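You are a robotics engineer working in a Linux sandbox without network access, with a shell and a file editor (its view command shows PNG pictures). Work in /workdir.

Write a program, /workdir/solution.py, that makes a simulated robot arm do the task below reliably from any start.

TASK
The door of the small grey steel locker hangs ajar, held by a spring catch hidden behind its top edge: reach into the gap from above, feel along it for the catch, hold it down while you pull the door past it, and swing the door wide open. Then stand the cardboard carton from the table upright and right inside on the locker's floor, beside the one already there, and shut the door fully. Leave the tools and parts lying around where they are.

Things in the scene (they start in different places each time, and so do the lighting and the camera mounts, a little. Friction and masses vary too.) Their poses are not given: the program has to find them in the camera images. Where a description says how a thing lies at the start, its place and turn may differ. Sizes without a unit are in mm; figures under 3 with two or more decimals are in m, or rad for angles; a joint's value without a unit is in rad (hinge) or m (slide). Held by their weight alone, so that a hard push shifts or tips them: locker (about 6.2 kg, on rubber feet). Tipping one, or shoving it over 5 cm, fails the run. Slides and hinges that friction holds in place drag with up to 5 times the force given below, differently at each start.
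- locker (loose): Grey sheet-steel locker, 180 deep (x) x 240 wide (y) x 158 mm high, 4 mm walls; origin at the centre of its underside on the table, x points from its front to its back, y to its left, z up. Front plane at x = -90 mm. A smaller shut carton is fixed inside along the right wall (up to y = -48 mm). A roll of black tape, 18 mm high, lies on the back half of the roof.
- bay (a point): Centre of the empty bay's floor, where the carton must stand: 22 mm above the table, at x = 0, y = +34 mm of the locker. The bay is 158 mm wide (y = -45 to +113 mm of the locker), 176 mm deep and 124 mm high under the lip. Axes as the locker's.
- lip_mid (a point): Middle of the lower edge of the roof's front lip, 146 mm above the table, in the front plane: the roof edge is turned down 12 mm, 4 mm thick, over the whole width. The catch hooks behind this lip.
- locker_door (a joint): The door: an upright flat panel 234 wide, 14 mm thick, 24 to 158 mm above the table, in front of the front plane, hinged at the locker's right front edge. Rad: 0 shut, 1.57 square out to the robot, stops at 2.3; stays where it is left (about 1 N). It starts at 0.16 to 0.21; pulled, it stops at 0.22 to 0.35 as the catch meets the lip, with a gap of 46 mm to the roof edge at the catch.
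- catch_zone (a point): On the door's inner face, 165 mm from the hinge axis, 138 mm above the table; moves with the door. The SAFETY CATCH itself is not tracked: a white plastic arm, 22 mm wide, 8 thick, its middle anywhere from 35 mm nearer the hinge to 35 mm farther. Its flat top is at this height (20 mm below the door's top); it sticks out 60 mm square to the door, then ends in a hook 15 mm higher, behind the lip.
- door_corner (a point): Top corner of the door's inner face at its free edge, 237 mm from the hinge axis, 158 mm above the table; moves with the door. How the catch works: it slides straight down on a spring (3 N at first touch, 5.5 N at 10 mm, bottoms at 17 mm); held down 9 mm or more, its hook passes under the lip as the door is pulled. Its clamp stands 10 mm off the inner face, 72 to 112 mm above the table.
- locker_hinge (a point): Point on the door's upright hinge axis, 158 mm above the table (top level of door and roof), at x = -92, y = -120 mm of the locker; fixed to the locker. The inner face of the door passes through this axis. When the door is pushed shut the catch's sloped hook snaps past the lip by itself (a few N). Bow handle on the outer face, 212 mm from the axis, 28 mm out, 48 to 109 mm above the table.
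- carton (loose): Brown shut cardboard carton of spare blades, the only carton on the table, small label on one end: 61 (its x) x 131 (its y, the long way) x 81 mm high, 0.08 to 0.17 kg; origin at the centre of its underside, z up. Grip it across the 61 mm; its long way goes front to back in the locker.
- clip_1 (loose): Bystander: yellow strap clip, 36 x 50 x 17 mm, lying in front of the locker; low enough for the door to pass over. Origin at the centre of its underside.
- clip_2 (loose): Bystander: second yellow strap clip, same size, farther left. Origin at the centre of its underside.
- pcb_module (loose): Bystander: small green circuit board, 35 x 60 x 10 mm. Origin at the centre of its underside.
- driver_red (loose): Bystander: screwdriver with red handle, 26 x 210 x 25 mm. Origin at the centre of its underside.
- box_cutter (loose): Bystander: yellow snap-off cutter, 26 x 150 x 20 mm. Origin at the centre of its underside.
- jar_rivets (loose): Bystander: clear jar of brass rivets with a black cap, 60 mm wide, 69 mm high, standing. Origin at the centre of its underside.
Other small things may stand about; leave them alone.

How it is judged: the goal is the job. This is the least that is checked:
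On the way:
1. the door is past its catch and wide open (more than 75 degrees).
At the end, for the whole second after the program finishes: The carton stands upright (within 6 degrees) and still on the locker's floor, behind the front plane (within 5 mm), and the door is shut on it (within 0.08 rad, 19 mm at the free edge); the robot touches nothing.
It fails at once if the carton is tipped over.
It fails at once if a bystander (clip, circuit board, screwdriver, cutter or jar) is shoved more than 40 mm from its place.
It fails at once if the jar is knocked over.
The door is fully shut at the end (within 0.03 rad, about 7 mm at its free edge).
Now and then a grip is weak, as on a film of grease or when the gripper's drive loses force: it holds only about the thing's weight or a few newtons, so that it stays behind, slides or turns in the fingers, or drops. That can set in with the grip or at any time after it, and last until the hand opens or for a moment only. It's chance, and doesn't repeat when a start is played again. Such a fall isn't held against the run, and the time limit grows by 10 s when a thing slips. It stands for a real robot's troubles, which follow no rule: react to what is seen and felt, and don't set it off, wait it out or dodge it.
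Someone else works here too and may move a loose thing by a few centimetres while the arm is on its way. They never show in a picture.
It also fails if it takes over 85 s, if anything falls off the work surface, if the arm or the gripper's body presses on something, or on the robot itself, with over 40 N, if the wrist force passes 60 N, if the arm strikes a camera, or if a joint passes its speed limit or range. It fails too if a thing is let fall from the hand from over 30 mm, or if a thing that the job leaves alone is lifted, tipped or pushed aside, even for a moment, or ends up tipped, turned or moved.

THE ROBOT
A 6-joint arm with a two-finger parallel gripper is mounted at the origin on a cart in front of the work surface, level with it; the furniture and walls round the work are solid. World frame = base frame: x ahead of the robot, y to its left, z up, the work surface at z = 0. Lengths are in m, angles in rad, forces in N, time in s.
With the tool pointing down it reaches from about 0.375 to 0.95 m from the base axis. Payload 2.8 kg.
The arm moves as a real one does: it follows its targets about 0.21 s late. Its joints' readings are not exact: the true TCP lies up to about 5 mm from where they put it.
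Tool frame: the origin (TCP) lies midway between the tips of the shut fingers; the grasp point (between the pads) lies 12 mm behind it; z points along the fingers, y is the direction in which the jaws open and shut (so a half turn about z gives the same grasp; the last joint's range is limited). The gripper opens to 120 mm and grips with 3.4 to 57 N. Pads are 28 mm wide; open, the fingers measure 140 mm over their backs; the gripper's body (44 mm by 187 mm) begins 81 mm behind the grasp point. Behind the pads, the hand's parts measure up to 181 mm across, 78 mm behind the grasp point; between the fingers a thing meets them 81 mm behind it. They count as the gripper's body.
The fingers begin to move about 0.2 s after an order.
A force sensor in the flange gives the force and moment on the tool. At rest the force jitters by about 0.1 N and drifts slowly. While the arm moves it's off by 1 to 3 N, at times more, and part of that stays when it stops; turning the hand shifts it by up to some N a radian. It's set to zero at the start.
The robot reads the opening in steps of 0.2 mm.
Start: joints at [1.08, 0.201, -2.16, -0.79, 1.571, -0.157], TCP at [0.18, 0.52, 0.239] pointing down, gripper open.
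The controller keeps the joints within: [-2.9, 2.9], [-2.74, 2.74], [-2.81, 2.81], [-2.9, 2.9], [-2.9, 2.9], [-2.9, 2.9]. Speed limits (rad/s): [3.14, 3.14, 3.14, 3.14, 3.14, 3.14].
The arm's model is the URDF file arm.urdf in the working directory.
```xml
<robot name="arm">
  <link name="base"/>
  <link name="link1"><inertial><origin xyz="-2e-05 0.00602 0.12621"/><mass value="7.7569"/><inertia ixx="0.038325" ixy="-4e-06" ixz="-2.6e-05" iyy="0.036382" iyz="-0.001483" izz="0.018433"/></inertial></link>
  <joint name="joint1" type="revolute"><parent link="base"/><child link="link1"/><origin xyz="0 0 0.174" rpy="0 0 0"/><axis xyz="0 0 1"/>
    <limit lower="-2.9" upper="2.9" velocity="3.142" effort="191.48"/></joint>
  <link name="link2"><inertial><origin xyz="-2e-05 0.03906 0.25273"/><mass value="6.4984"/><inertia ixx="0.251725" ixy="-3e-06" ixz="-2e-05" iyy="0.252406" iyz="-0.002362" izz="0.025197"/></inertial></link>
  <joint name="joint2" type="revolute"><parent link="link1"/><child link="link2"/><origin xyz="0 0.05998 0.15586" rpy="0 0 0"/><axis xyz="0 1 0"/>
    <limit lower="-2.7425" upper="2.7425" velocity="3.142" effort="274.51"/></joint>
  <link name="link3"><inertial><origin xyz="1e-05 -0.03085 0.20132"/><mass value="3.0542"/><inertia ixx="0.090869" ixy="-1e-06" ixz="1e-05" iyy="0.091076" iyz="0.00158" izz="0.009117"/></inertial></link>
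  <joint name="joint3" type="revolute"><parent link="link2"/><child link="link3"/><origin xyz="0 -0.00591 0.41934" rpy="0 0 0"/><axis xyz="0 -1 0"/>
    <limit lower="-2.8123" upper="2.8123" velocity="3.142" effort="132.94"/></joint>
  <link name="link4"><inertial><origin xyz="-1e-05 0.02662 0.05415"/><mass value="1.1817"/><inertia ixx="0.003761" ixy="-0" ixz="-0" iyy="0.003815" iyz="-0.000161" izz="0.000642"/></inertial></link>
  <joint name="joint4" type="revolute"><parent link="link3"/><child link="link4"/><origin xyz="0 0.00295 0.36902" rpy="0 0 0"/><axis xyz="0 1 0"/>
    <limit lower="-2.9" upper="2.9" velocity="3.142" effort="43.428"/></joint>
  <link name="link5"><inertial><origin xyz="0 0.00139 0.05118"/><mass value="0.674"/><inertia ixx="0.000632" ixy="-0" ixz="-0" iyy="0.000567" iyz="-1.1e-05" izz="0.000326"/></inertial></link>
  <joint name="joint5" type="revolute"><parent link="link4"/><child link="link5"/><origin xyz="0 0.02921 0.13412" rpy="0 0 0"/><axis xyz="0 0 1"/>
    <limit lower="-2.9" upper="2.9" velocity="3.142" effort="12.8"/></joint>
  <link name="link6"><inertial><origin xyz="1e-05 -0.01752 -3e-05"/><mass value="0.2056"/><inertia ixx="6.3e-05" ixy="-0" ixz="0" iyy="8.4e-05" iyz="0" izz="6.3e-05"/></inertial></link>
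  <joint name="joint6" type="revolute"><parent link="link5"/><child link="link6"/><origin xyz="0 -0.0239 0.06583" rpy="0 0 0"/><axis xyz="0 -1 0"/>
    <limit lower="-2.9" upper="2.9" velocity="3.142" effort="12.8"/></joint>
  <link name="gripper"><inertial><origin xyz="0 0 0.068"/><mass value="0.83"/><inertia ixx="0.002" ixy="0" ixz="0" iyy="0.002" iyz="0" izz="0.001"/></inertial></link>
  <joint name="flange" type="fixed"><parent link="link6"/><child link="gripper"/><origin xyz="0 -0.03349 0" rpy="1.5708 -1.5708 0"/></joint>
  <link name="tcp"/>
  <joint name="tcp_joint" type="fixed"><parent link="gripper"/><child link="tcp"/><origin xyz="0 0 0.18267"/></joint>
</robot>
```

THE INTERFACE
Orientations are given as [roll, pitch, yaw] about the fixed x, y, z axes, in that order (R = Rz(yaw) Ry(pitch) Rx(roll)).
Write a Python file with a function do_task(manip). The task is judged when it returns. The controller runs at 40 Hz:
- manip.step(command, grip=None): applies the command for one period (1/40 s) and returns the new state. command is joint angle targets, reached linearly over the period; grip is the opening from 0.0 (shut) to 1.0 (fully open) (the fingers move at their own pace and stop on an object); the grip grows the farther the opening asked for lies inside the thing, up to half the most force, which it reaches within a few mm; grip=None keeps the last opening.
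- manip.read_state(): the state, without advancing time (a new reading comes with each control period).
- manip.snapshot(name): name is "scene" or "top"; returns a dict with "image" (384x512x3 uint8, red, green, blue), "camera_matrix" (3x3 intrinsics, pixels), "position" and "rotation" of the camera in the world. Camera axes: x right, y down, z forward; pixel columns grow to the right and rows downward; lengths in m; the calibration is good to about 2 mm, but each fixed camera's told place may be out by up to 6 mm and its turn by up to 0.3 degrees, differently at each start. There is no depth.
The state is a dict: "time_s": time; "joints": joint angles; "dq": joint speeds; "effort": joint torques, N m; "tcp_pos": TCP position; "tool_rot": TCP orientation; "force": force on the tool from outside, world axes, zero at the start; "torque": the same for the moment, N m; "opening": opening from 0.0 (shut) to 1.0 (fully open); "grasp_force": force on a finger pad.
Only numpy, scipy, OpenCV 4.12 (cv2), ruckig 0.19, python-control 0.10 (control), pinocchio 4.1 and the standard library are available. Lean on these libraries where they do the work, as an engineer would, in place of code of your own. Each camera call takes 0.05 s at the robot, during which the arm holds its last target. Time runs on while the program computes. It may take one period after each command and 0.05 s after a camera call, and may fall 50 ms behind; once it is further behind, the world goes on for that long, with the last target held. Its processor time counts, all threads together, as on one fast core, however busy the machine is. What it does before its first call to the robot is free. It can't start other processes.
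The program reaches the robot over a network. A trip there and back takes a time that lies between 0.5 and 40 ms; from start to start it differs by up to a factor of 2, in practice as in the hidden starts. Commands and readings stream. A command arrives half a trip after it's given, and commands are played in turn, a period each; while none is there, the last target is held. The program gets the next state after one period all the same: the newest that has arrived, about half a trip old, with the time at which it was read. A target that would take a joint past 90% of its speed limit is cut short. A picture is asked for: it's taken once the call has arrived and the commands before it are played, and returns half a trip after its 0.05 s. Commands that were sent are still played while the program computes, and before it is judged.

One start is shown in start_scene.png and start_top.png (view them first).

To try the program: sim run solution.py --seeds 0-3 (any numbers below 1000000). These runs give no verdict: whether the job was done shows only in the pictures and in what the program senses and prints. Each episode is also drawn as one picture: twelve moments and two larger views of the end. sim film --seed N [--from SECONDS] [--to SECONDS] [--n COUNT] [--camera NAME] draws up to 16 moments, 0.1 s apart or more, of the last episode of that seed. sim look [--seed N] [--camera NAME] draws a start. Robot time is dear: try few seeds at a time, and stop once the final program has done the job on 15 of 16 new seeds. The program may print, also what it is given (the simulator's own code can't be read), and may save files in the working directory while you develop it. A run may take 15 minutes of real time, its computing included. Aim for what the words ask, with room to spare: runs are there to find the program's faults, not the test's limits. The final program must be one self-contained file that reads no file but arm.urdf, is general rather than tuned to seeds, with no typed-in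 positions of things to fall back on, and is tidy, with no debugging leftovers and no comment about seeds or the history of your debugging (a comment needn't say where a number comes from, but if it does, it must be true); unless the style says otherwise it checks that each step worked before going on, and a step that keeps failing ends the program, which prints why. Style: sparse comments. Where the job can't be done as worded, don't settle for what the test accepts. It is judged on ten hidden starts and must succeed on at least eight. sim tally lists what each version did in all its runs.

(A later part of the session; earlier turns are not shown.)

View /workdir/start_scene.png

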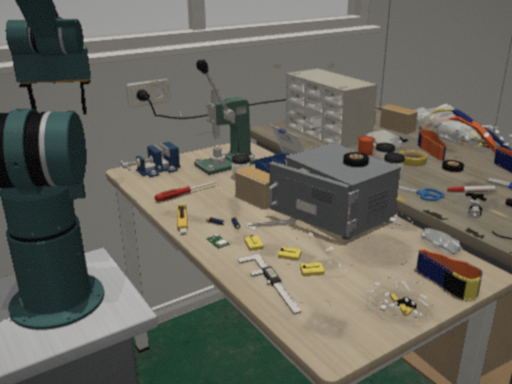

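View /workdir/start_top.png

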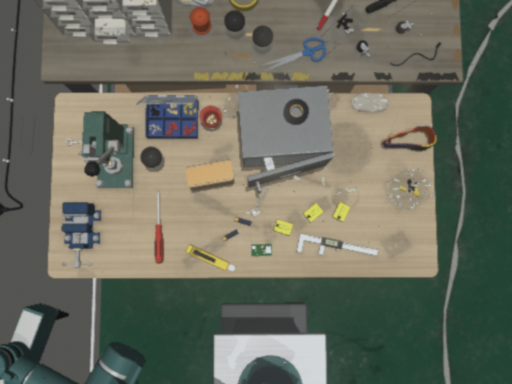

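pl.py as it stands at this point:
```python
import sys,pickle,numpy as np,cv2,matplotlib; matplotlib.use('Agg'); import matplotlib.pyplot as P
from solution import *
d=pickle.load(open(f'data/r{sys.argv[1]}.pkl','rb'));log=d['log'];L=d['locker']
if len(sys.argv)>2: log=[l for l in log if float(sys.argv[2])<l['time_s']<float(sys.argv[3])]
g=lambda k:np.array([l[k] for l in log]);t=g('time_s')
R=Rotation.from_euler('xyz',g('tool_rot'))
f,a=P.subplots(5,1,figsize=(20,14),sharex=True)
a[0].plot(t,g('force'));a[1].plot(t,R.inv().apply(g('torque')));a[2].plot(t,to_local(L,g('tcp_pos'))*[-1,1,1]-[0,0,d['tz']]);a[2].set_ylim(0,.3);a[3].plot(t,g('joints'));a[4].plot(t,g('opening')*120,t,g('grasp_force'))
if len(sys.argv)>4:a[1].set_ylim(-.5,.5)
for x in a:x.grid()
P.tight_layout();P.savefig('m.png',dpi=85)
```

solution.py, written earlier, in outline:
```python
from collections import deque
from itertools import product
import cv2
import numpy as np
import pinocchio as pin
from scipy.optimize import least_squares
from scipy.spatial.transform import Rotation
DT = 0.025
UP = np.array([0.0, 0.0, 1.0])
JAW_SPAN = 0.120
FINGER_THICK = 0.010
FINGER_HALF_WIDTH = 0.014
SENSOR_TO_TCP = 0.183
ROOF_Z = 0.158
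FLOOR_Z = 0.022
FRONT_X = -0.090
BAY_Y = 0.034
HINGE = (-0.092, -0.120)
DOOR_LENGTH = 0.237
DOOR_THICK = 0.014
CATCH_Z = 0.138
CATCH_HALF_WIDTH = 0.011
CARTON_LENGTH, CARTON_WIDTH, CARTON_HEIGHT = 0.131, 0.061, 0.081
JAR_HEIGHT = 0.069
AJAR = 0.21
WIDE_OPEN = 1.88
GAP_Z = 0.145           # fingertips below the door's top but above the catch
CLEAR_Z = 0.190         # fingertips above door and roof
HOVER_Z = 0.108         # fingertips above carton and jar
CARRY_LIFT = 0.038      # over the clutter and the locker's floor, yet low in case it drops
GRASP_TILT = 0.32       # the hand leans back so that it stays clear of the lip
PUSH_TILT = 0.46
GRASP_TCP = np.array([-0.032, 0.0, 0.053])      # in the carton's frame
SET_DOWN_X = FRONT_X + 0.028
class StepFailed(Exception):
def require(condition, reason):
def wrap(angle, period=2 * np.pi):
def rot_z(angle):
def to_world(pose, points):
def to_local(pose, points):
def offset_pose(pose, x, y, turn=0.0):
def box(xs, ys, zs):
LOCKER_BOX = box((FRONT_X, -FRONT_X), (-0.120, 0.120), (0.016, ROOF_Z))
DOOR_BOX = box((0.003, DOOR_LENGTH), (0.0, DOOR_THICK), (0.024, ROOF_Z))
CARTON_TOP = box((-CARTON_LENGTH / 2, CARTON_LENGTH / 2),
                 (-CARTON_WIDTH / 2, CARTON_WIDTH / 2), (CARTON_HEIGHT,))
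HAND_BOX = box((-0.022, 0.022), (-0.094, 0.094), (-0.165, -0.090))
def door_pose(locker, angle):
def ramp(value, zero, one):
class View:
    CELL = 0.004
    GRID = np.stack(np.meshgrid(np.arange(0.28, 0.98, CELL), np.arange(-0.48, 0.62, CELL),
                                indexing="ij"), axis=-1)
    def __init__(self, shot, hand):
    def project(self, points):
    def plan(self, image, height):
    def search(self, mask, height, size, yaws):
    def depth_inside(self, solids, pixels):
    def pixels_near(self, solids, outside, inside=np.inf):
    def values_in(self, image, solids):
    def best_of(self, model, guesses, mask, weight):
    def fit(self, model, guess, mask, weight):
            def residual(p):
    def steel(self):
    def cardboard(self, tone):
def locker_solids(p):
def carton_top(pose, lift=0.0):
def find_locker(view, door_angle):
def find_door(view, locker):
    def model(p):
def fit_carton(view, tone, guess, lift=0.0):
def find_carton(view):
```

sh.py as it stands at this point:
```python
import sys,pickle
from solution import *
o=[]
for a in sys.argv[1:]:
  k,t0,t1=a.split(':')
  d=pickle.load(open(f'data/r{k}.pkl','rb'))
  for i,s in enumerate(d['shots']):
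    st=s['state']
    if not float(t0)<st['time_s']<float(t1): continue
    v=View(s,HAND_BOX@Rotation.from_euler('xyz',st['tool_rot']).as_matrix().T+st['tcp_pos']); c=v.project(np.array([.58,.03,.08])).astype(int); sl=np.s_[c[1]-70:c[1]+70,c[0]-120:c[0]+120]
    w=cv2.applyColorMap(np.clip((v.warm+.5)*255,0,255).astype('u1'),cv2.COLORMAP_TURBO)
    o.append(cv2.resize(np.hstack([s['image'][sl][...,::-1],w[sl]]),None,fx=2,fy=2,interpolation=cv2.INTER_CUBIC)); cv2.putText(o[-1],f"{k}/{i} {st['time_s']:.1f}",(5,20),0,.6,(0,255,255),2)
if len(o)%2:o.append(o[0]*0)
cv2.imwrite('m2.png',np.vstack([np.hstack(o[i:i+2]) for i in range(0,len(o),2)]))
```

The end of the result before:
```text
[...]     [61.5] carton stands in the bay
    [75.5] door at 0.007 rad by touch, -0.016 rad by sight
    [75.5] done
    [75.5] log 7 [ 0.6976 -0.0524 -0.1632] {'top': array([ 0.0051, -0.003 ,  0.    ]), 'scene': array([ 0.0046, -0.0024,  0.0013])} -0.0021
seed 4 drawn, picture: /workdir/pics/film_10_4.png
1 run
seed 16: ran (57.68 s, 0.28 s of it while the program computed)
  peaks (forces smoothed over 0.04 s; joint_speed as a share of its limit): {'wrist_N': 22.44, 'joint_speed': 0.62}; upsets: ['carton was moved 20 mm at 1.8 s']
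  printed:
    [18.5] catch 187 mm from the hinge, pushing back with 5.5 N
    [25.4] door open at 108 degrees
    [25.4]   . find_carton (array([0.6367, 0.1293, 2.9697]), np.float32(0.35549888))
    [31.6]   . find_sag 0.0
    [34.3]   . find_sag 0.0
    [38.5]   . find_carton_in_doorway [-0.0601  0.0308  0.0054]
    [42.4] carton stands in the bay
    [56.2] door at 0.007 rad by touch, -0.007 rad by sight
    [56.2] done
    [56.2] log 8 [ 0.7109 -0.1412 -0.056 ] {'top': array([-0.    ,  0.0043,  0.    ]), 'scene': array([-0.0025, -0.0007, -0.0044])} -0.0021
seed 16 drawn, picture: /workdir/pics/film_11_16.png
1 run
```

```bash
cd /workdir; python3 pl.py 7 31 44 z; sim film --seed 4 --from 34.5 --to 42 --n 12; python3 sh.py 7:44:52 8:38:43; sim tally | tail -4; python3 -c "
import pickle
d=pickle.load(open('data/r8.pkl','rb'))
print([(round(l['time_s'],1),round(l['opening']*120,1),round(l['g']*120),round(float(l['tcp_pos'][2]),3)) for l in d['log'] if 35<l['time_s']<38][::5])"
```

View /workdir/m.png

View /workdir/m2.png

```text
picture: /workdir/pics/part_1_4.png
version 6, devA.py: 1 runs, on seeds 12; peak wrist force 21 N, highest fall 0 mm, largest shift of a thing to be left alone 0 mm
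version 7, devB.py: 1 runs, on seeds 4; peak wrist force 24 N, highest fall 2 mm, largest shift of a thing to be left alone 0 mm
version 8, devC.py: 1 runs, on seeds 16; peak wrist force 22 N, highest fall 2 mm, largest shift of a thing to be left alone 0 mm
The program as it stands hasn't run.
[(35.0, 60.7, 41, 0.088), (35.1, 60.7, 41, 0.088), (35.3, 60.7, 41, 0.087), (35.4, 60.7, 41, 0.087), (35.5, 60.7, 41, 0.087), (35.6, 60.7, 41, 0.089), (35.8, 60.7, 41, 0.089), (35.9, 60.7, 41, 0.086), (36.0, 60.7, 41, 0.084), (36.1, 60.7, 41, 0.083), (36.3, 60.7, 41, 0.083), (36.4, 60.7, 41, 0.083), (36.5, 60.7, 64, 0.083), (36.6, 61.9, 64, 0.082), (36.8, 63.9, 41, 0.078), (36.9, 64.1, 41, 0.075), (37.0, 61.0, 41, 0.074), (37.1, 61.0, 87, 0.074), (37.3, 61.0, 87, 0.074), (37.4, 67.1, 87, 0.073), (37.5, 85.2, 87, 0.073), (37.6, 86.8, 87, 0.073), (37.8, 87.0, 87, 0.072), (37.9, 87.0, 87, 0.073)]
```

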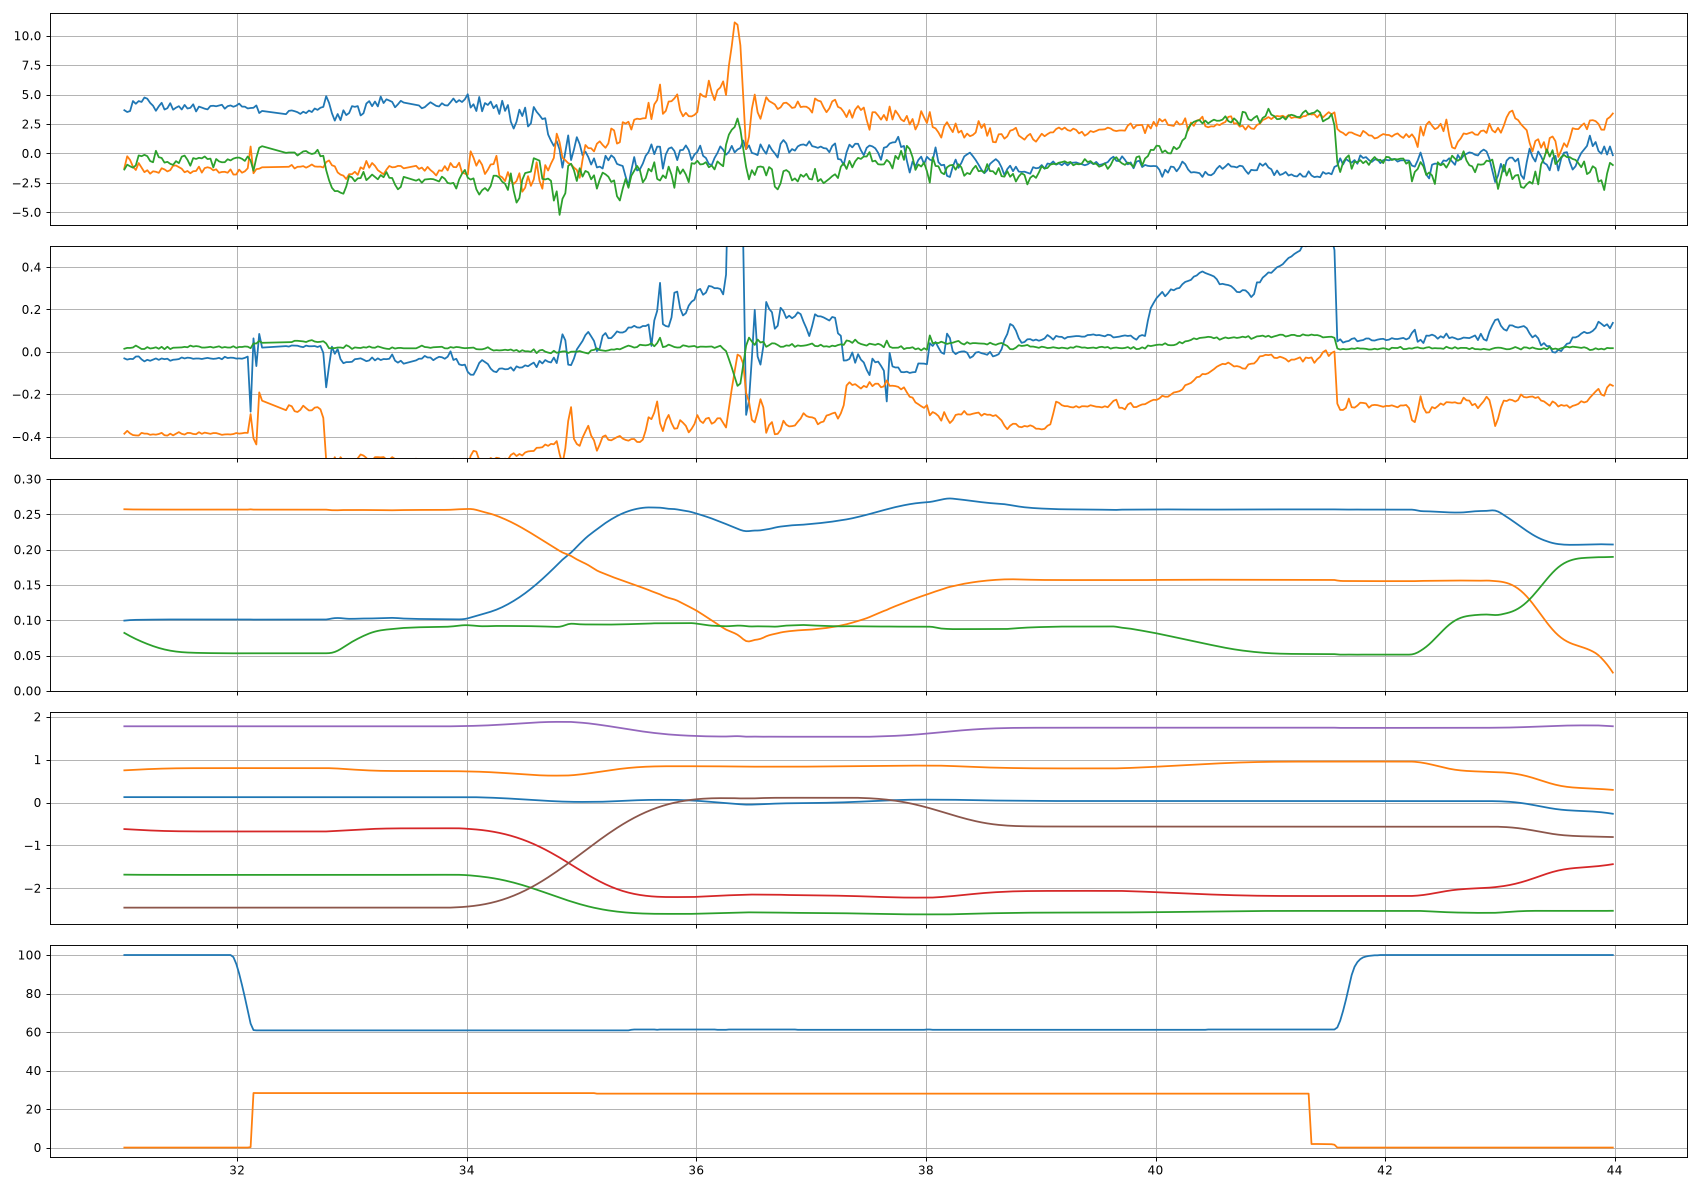

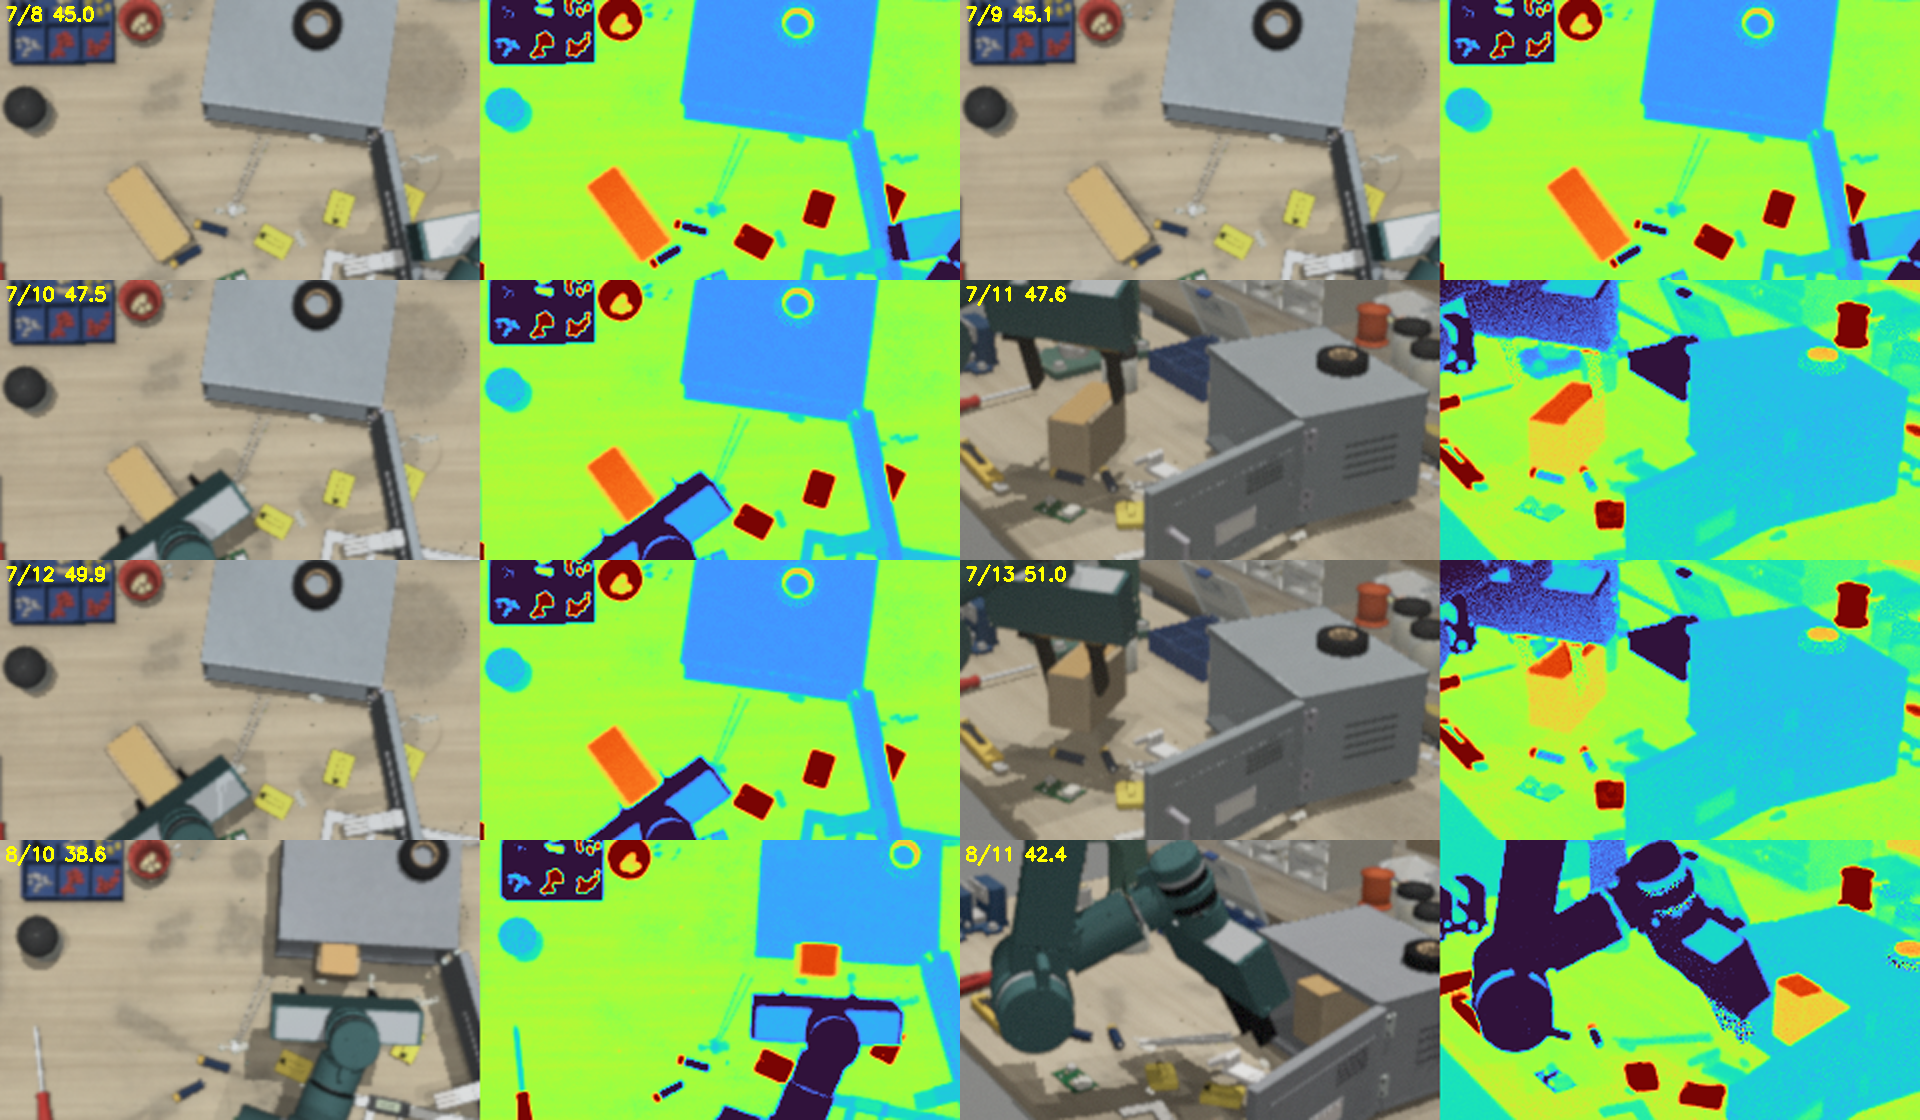

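```bash
cd /workdir; cat > j.py <<'E'
import pickle,sys
from solution import *
for k in sys.argv[1:]:
    d=pickle.load(open(f'data/r{k}.pkl','rb'));log=d['log']
    g=lambda k:np.array([l[k] for l in log]);t=g('time_s')
    T=Rotation.from_euler('xyz',g('tool_rot')).inv().apply(g('torque'));ok=(abs(g('g')*120-41)<1.5)&(g('tcp_pos')[:,2]>.085)
    n=8
    J=[(np.linalg.norm(np.median(T[i-n:i],0)-np.median(T[i-2*n:i-n],0)),t[i]) for i in range(30,len(t)) if ok[i-2*n:i].all()]
    print(k,np.round(max(J),3),[round(b,1) for a,b in J if a>.08][:1])
E
python3 j.py 1 3 4 5 6 7 8
sed -i 's/s.n>240/s.n>186/; s/.064\/.12 if s.n<252/.068\/.12 if s.n<200/' devC.py; sed -i 's/g=.0612/g=.0625/' devA.py;  sim run devC.py --seeds 16| grep -v find_locker; sim run devA.py --seeds 9| grep -v find_locker
```

```text
1 [ 0.049 48.867] []
3 [ 0.047 35.267] []
4 [ 0.046 35.808] []
5 [2.6000e-02 4.5975e+01] []
6 [ 0.053 42.483] []
7 [ 0.094 35.133] [np.float64(35.1)]
8 [ 0.059 33.358] []
seed 16: ran (61.73 s, 0.28 s of it while the program computed)
  peaks (forces smoothed over 0.04 s; joint_speed as a share of its limit): {'wrist_N': 23.87, 'joint_speed': 0.62}; upsets: ['carton was moved 20 mm at 1.8 s']
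  printed:
    [18.5] catch 187 mm from the hinge, pushing back with 5.3 N
    [25.4] door open at 108 degrees
    [25.4]   . find_carton (array([0.6367, 0.1294, 2.9714]), np.float32(0.35546207))
    [31.7]   . find_sag 0.0
    [34.3]   . find_sag 0.0
    [35.5] the carton slipped or met something; putting it down
    [38.4]   . find_carton_in_doorway [-0.1433  0.0328 -0.0505]
    [46.4] carton stands in the bay
    [60.3] door at 0.007 rad by touch, -0.006 rad by sight
    [60.3] done
    [60.3] log 9 [ 0.7109 -0.1412 -0.056 ] {'top': array([-0.    ,  0.0043,  0.    ]), 'scene': array([-0.0024, -0.0008, -0.0044])} -0.0021
seed 16 drawn, picture: /workdir/pics/film_12_16.png
1 run
seed 9: ran (80.56 s, 0.38 s of it while the program computed)
  peaks (forces smoothed over 0.04 s; joint_speed as a share of its limit): {'wrist_N': 21.93, 'joint_speed': 0.66}; upsets: ['carton was moved 22 mm at 28.8 s']
  printed:
    [19.7] catch 161 mm from the hinge, pushing back with 6.0 N
    [26.5] door open at 108 degrees
    [26.5]   . find_carton (array([0.5715, 0.2293, 2.1446]), np.float32(0.3125459))
    [29.6] the carton is not where it was seen
    [32.9]   . find_carton (array([0.5525, 0.2185, 2.1439]), np.float32(0.31228325))
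    [39.4]   . find_sag 0.036
    [39.4] the carton slipped or met something; putting it down
    [46.7]   . find_carton (array([0.5525, 0.2186, 2.1441]), np.float32(0.3123381))
    [53.2]   . find_sag 0.0
    [57.0]   . find_sag 0.014
    [61.3]   . find_carton_in_doorway [-0.0622  0.0316  0.0251]
    [65.2] carton stands in the bay
    [79.1] door at 0.005 rad by touch, 0.000 rad by sight
    [79.1] done
    [79.1] log 10 [ 0.7282 -0.168   0.1132] {'top': array([-0.0107, -0.0022,  0.    ]), 'scene': array([-0.0032, -0.0017, -0.0073])} -0.0021
seed 9 drawn, picture: /workdir/pics/film_13_9.png
1 run
```

```bash
cd /workdir; python3 sh.py 10:49:66 9:38:47; sim tally | tail -3; python3 pl.py 9 34 47
```

View /workdir/m2.png

View /workdir/m.png

```text
version 9, devC.py: 1 runs, on seeds 16; peak wrist force 24 N, highest fall 5 mm, largest shift of a thing to be left alone 2 mm
version 10, devA.py: 1 runs, on seeds 9; peak wrist force 22 N, highest fall 0 mm, largest shift of a thing to be left alone 0 mm
The program as it stands hasn't run.
```

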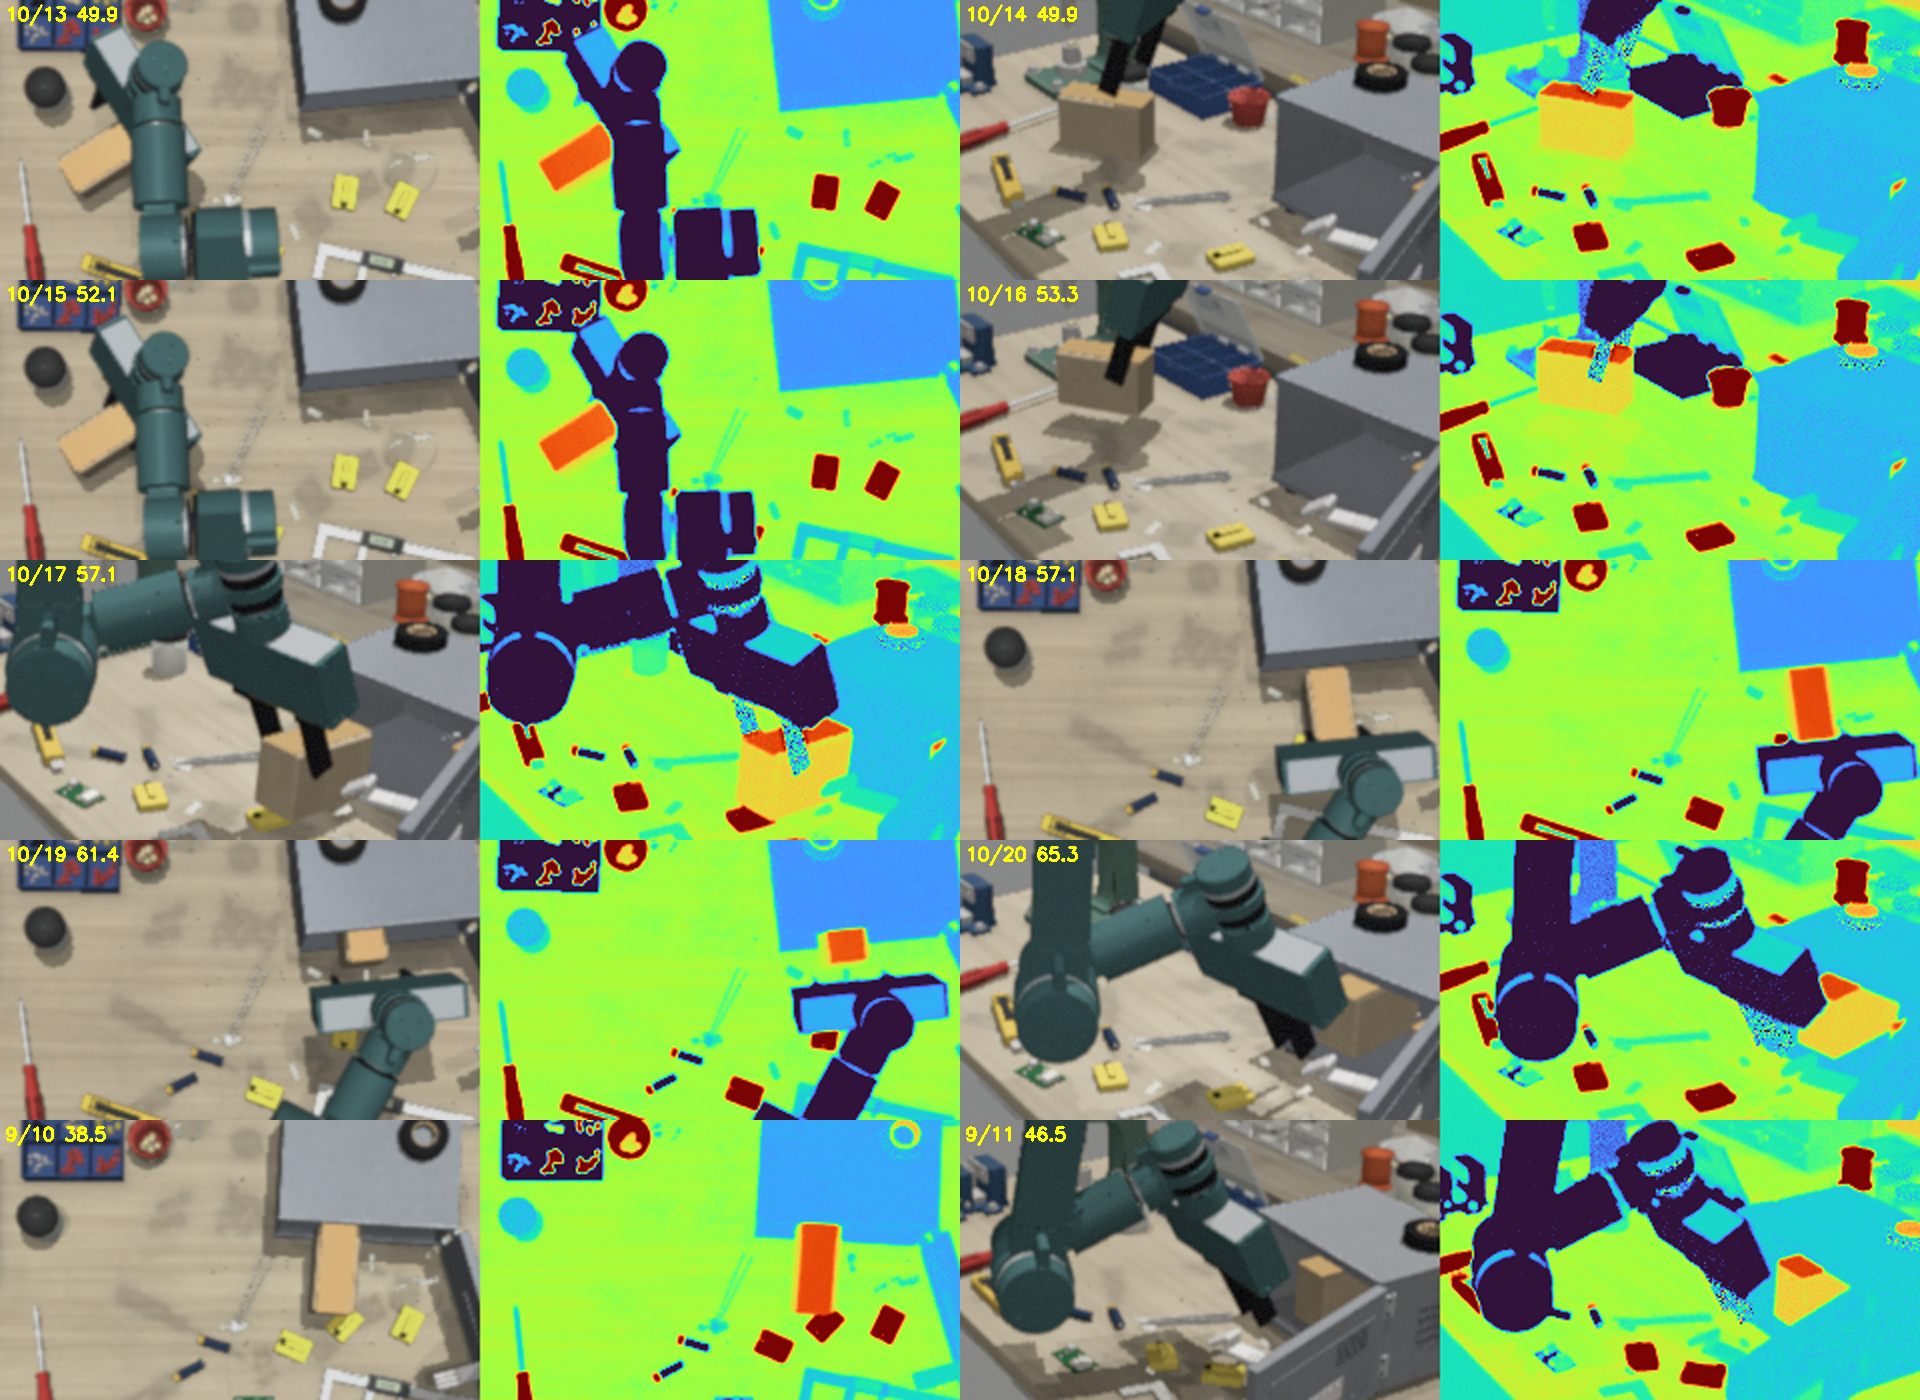

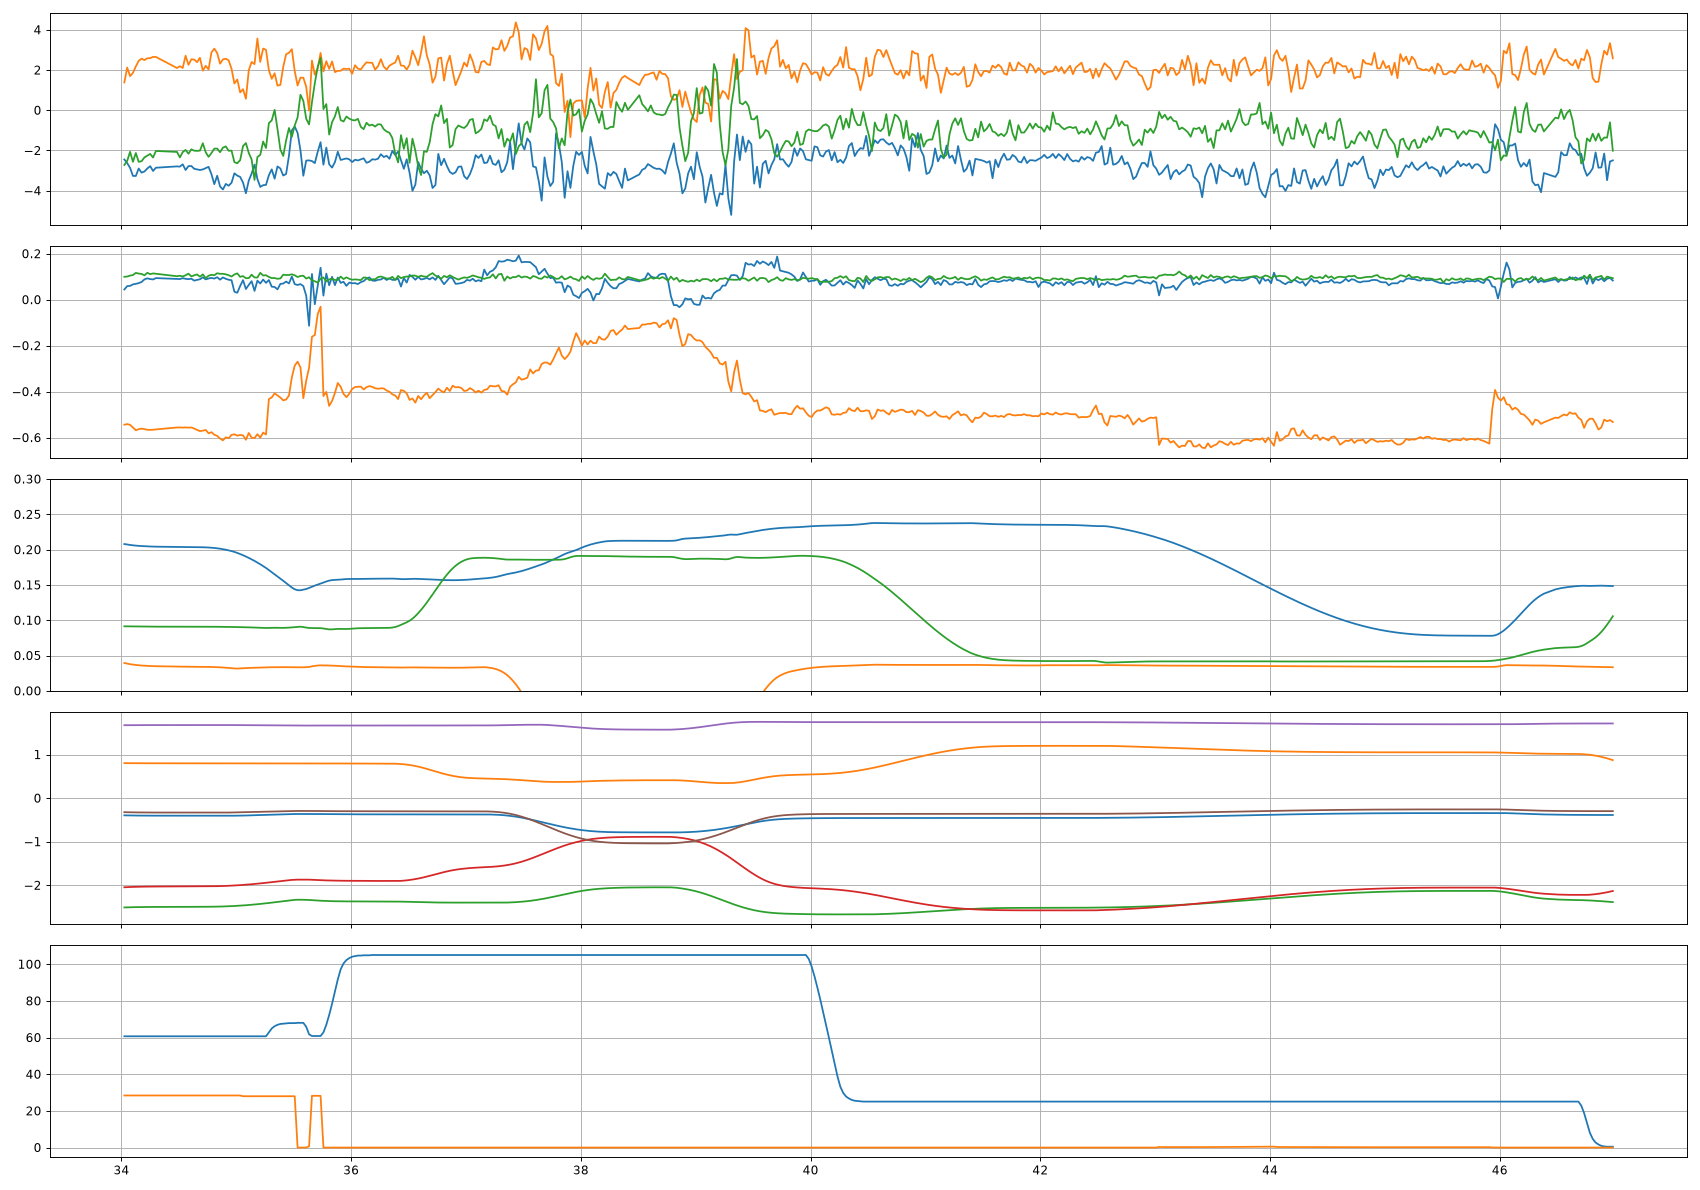

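```bash
cd /workdir; cat > cl.py <<'E'
exec(open('mc.py').read().split('res=[]')[0])
def clear(L,W):
    m=M();m.q=[];J=Job.__new__(Job);J.arm=A=Arm(m);J.locker=L=np.array(L);J.table_z=0
    A.move(J.at_locker(-.06,.155,.19),via=J.at_locker(-.3,.134,.24));A.move(J.at_locker(-.204,BAY_Y,.091,0,GRASP_TILT));m.q=[]
    A.move(J.at_locker(-.094,BAY_Y,.075,0,GRASP_TILT));A.move(J.at_locker(-.155,BAY_Y,.042,0,PUSH_TILT));A.move(J.at_locker(-.078,BAY_Y,.042,0,PUSH_TILT))
    D=door_pose(L,W);c=to_world(D,box(np.linspace(.119,.211,10),np.linspace(-.08,0,8),(.13,.153)));d=to_world(D,box(np.linspace(0,.237,20),(0,),np.linspace(.03,.158,8)))
    o=[]
    for q in m.q[::3]:
        pin.forwardKinematics(A.model,A.data,q);T=A.data.oMi[4];r=[]
        for P in (c,d):
            p=(P-T.translation)@T.rotation;e=np.c_[np.hypot(p[:,0],p[:,2])-.055,np.abs(p[:,1]+.02)-.08];r.append((np.linalg.norm(np.maximum(e,0),axis=1)+np.minimum(e.max(1),0)).min())
        o.append(r)
    return np.min(o,0)
for L in [(.69,-.02,-.21),(.65,-.02,-.21),(.698,-.052,-.163),(.69,-.02,-.1),(.69,-.1,-.21),(.69,-.02,0),(.69,-.17,-.21),(.69,-.02,.2)]: print(L,[clear(L,W) for W in (1.88,2.0,2.15)])
E
python3 cl.py; cat > t2.py <<'E'
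from solution import *
import pickle,sys
for k in sys.argv[1:]:
  d=pickle.load(open(f'data/r{k}.pkl','rb'))
  def V(s,sh):
    st=s['state'];return View(dict(s,position=s['position']+sh),HAND_BOX@Rotation.from_euler('xyz',st['tool_rot']).as_matrix().T+st['tcp_pos'])
  tone=find_carton(V(d['shots'][3],0))[1];out=[]
  for add in (0,.05,.09):
    sh=np.zeros(3);o=[]
    for s in d['shots']:
      st=s['state']
      if s['name']!='scene' or abs(st['tool_rot'][1]+.32)>.05: continue
      c=offset_pose(np.r_[st['tcp_pos'][:2],st['tool_rot'][2]],.032,0)
      if st['opening']>.6:
        J=Job.__new__(Job);J.tone=tone+add;J.camera_shift={'scene':sh};J.look=lambda n:V(s,sh);J.align_scene_camera(c)
      else: o.append(tuple(round(1e3*find_sag(V(s,sh),tone+add,c,l)) for l in (.038,.074)))
    out.append(o)
  print(k,*out)
E
OMP_NUM_THREADS=1 python3 t2.py 1 3 4 5 6 7 8 10
```

```text
(0.69, -0.02, -0.21) [array([-0.009,  0.068]), array([0.011, 0.09 ]), array([0.036, 0.115])]
(0.65, -0.02, -0.21) [array([-0.008,  0.069]), array([0.011, 0.091]), array([0.037, 0.116])]
(0.698, -0.052, -0.163) [array([0.007, 0.087]), array([0.031, 0.11 ]), array([0.057, 0.136])]
(0.69, -0.02, -0.1) [array([0.011, 0.091]), array([0.035, 0.114]), array([0.061, 0.141])]
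(0.69, -0.1, -0.21) [array([0.012, 0.092]), array([0.036, 0.115]), array([0.062, 0.142])]
(0.69, -0.02, 0) [array([0.034, 0.113]), array([0.059, 0.138]), array([0.086, 0.165])]
(0.69, -0.17, -0.21) [array([0.034, 0.113]), array([0.058, 0.138]), array([0.086, 0.165])]
(0.69, -0.02, 0.2) [array([0.085, 0.164]), array([0.11 , 0.189]), array([0.138, 0.217])]
1 [(0, 36), (0, 36)] [(0, 36), (6, 42)] [(0, 36), (6, 42)]
3 [(0, 36), (0, 36)] [(0, 36), (0, 36)] [(8, 44), (0, 36)]
4 [(0, 36), (0, 36)] [(0, 36), (0, 36)] [(0, 36), (0, 36)]
5 [(0, 36), (-6, 30)] [(0, 36), (-6, 30)] [(0, 36), (0, 36)]
6 [(0, 36), (8, 44)] [(0, 36), (8, 44)] [(0, 36), (8, 44)]
7 [(6, 42), (0, 36), (-6, 30)] [(6, 42), (0, 36), (-6, 30)] [(6, 42), (0, 36), (-6, 30)]
8 [(0, 36), (0, 36)] [(0, 36), (0, 36)] [(0, 36), (0, 36)]
10 [(36, 0), (0, 36), (14, 50)] [(36, 0), (0, 36), (14, 50)] [(36, 0), (0, 36), (14, 50)]
```

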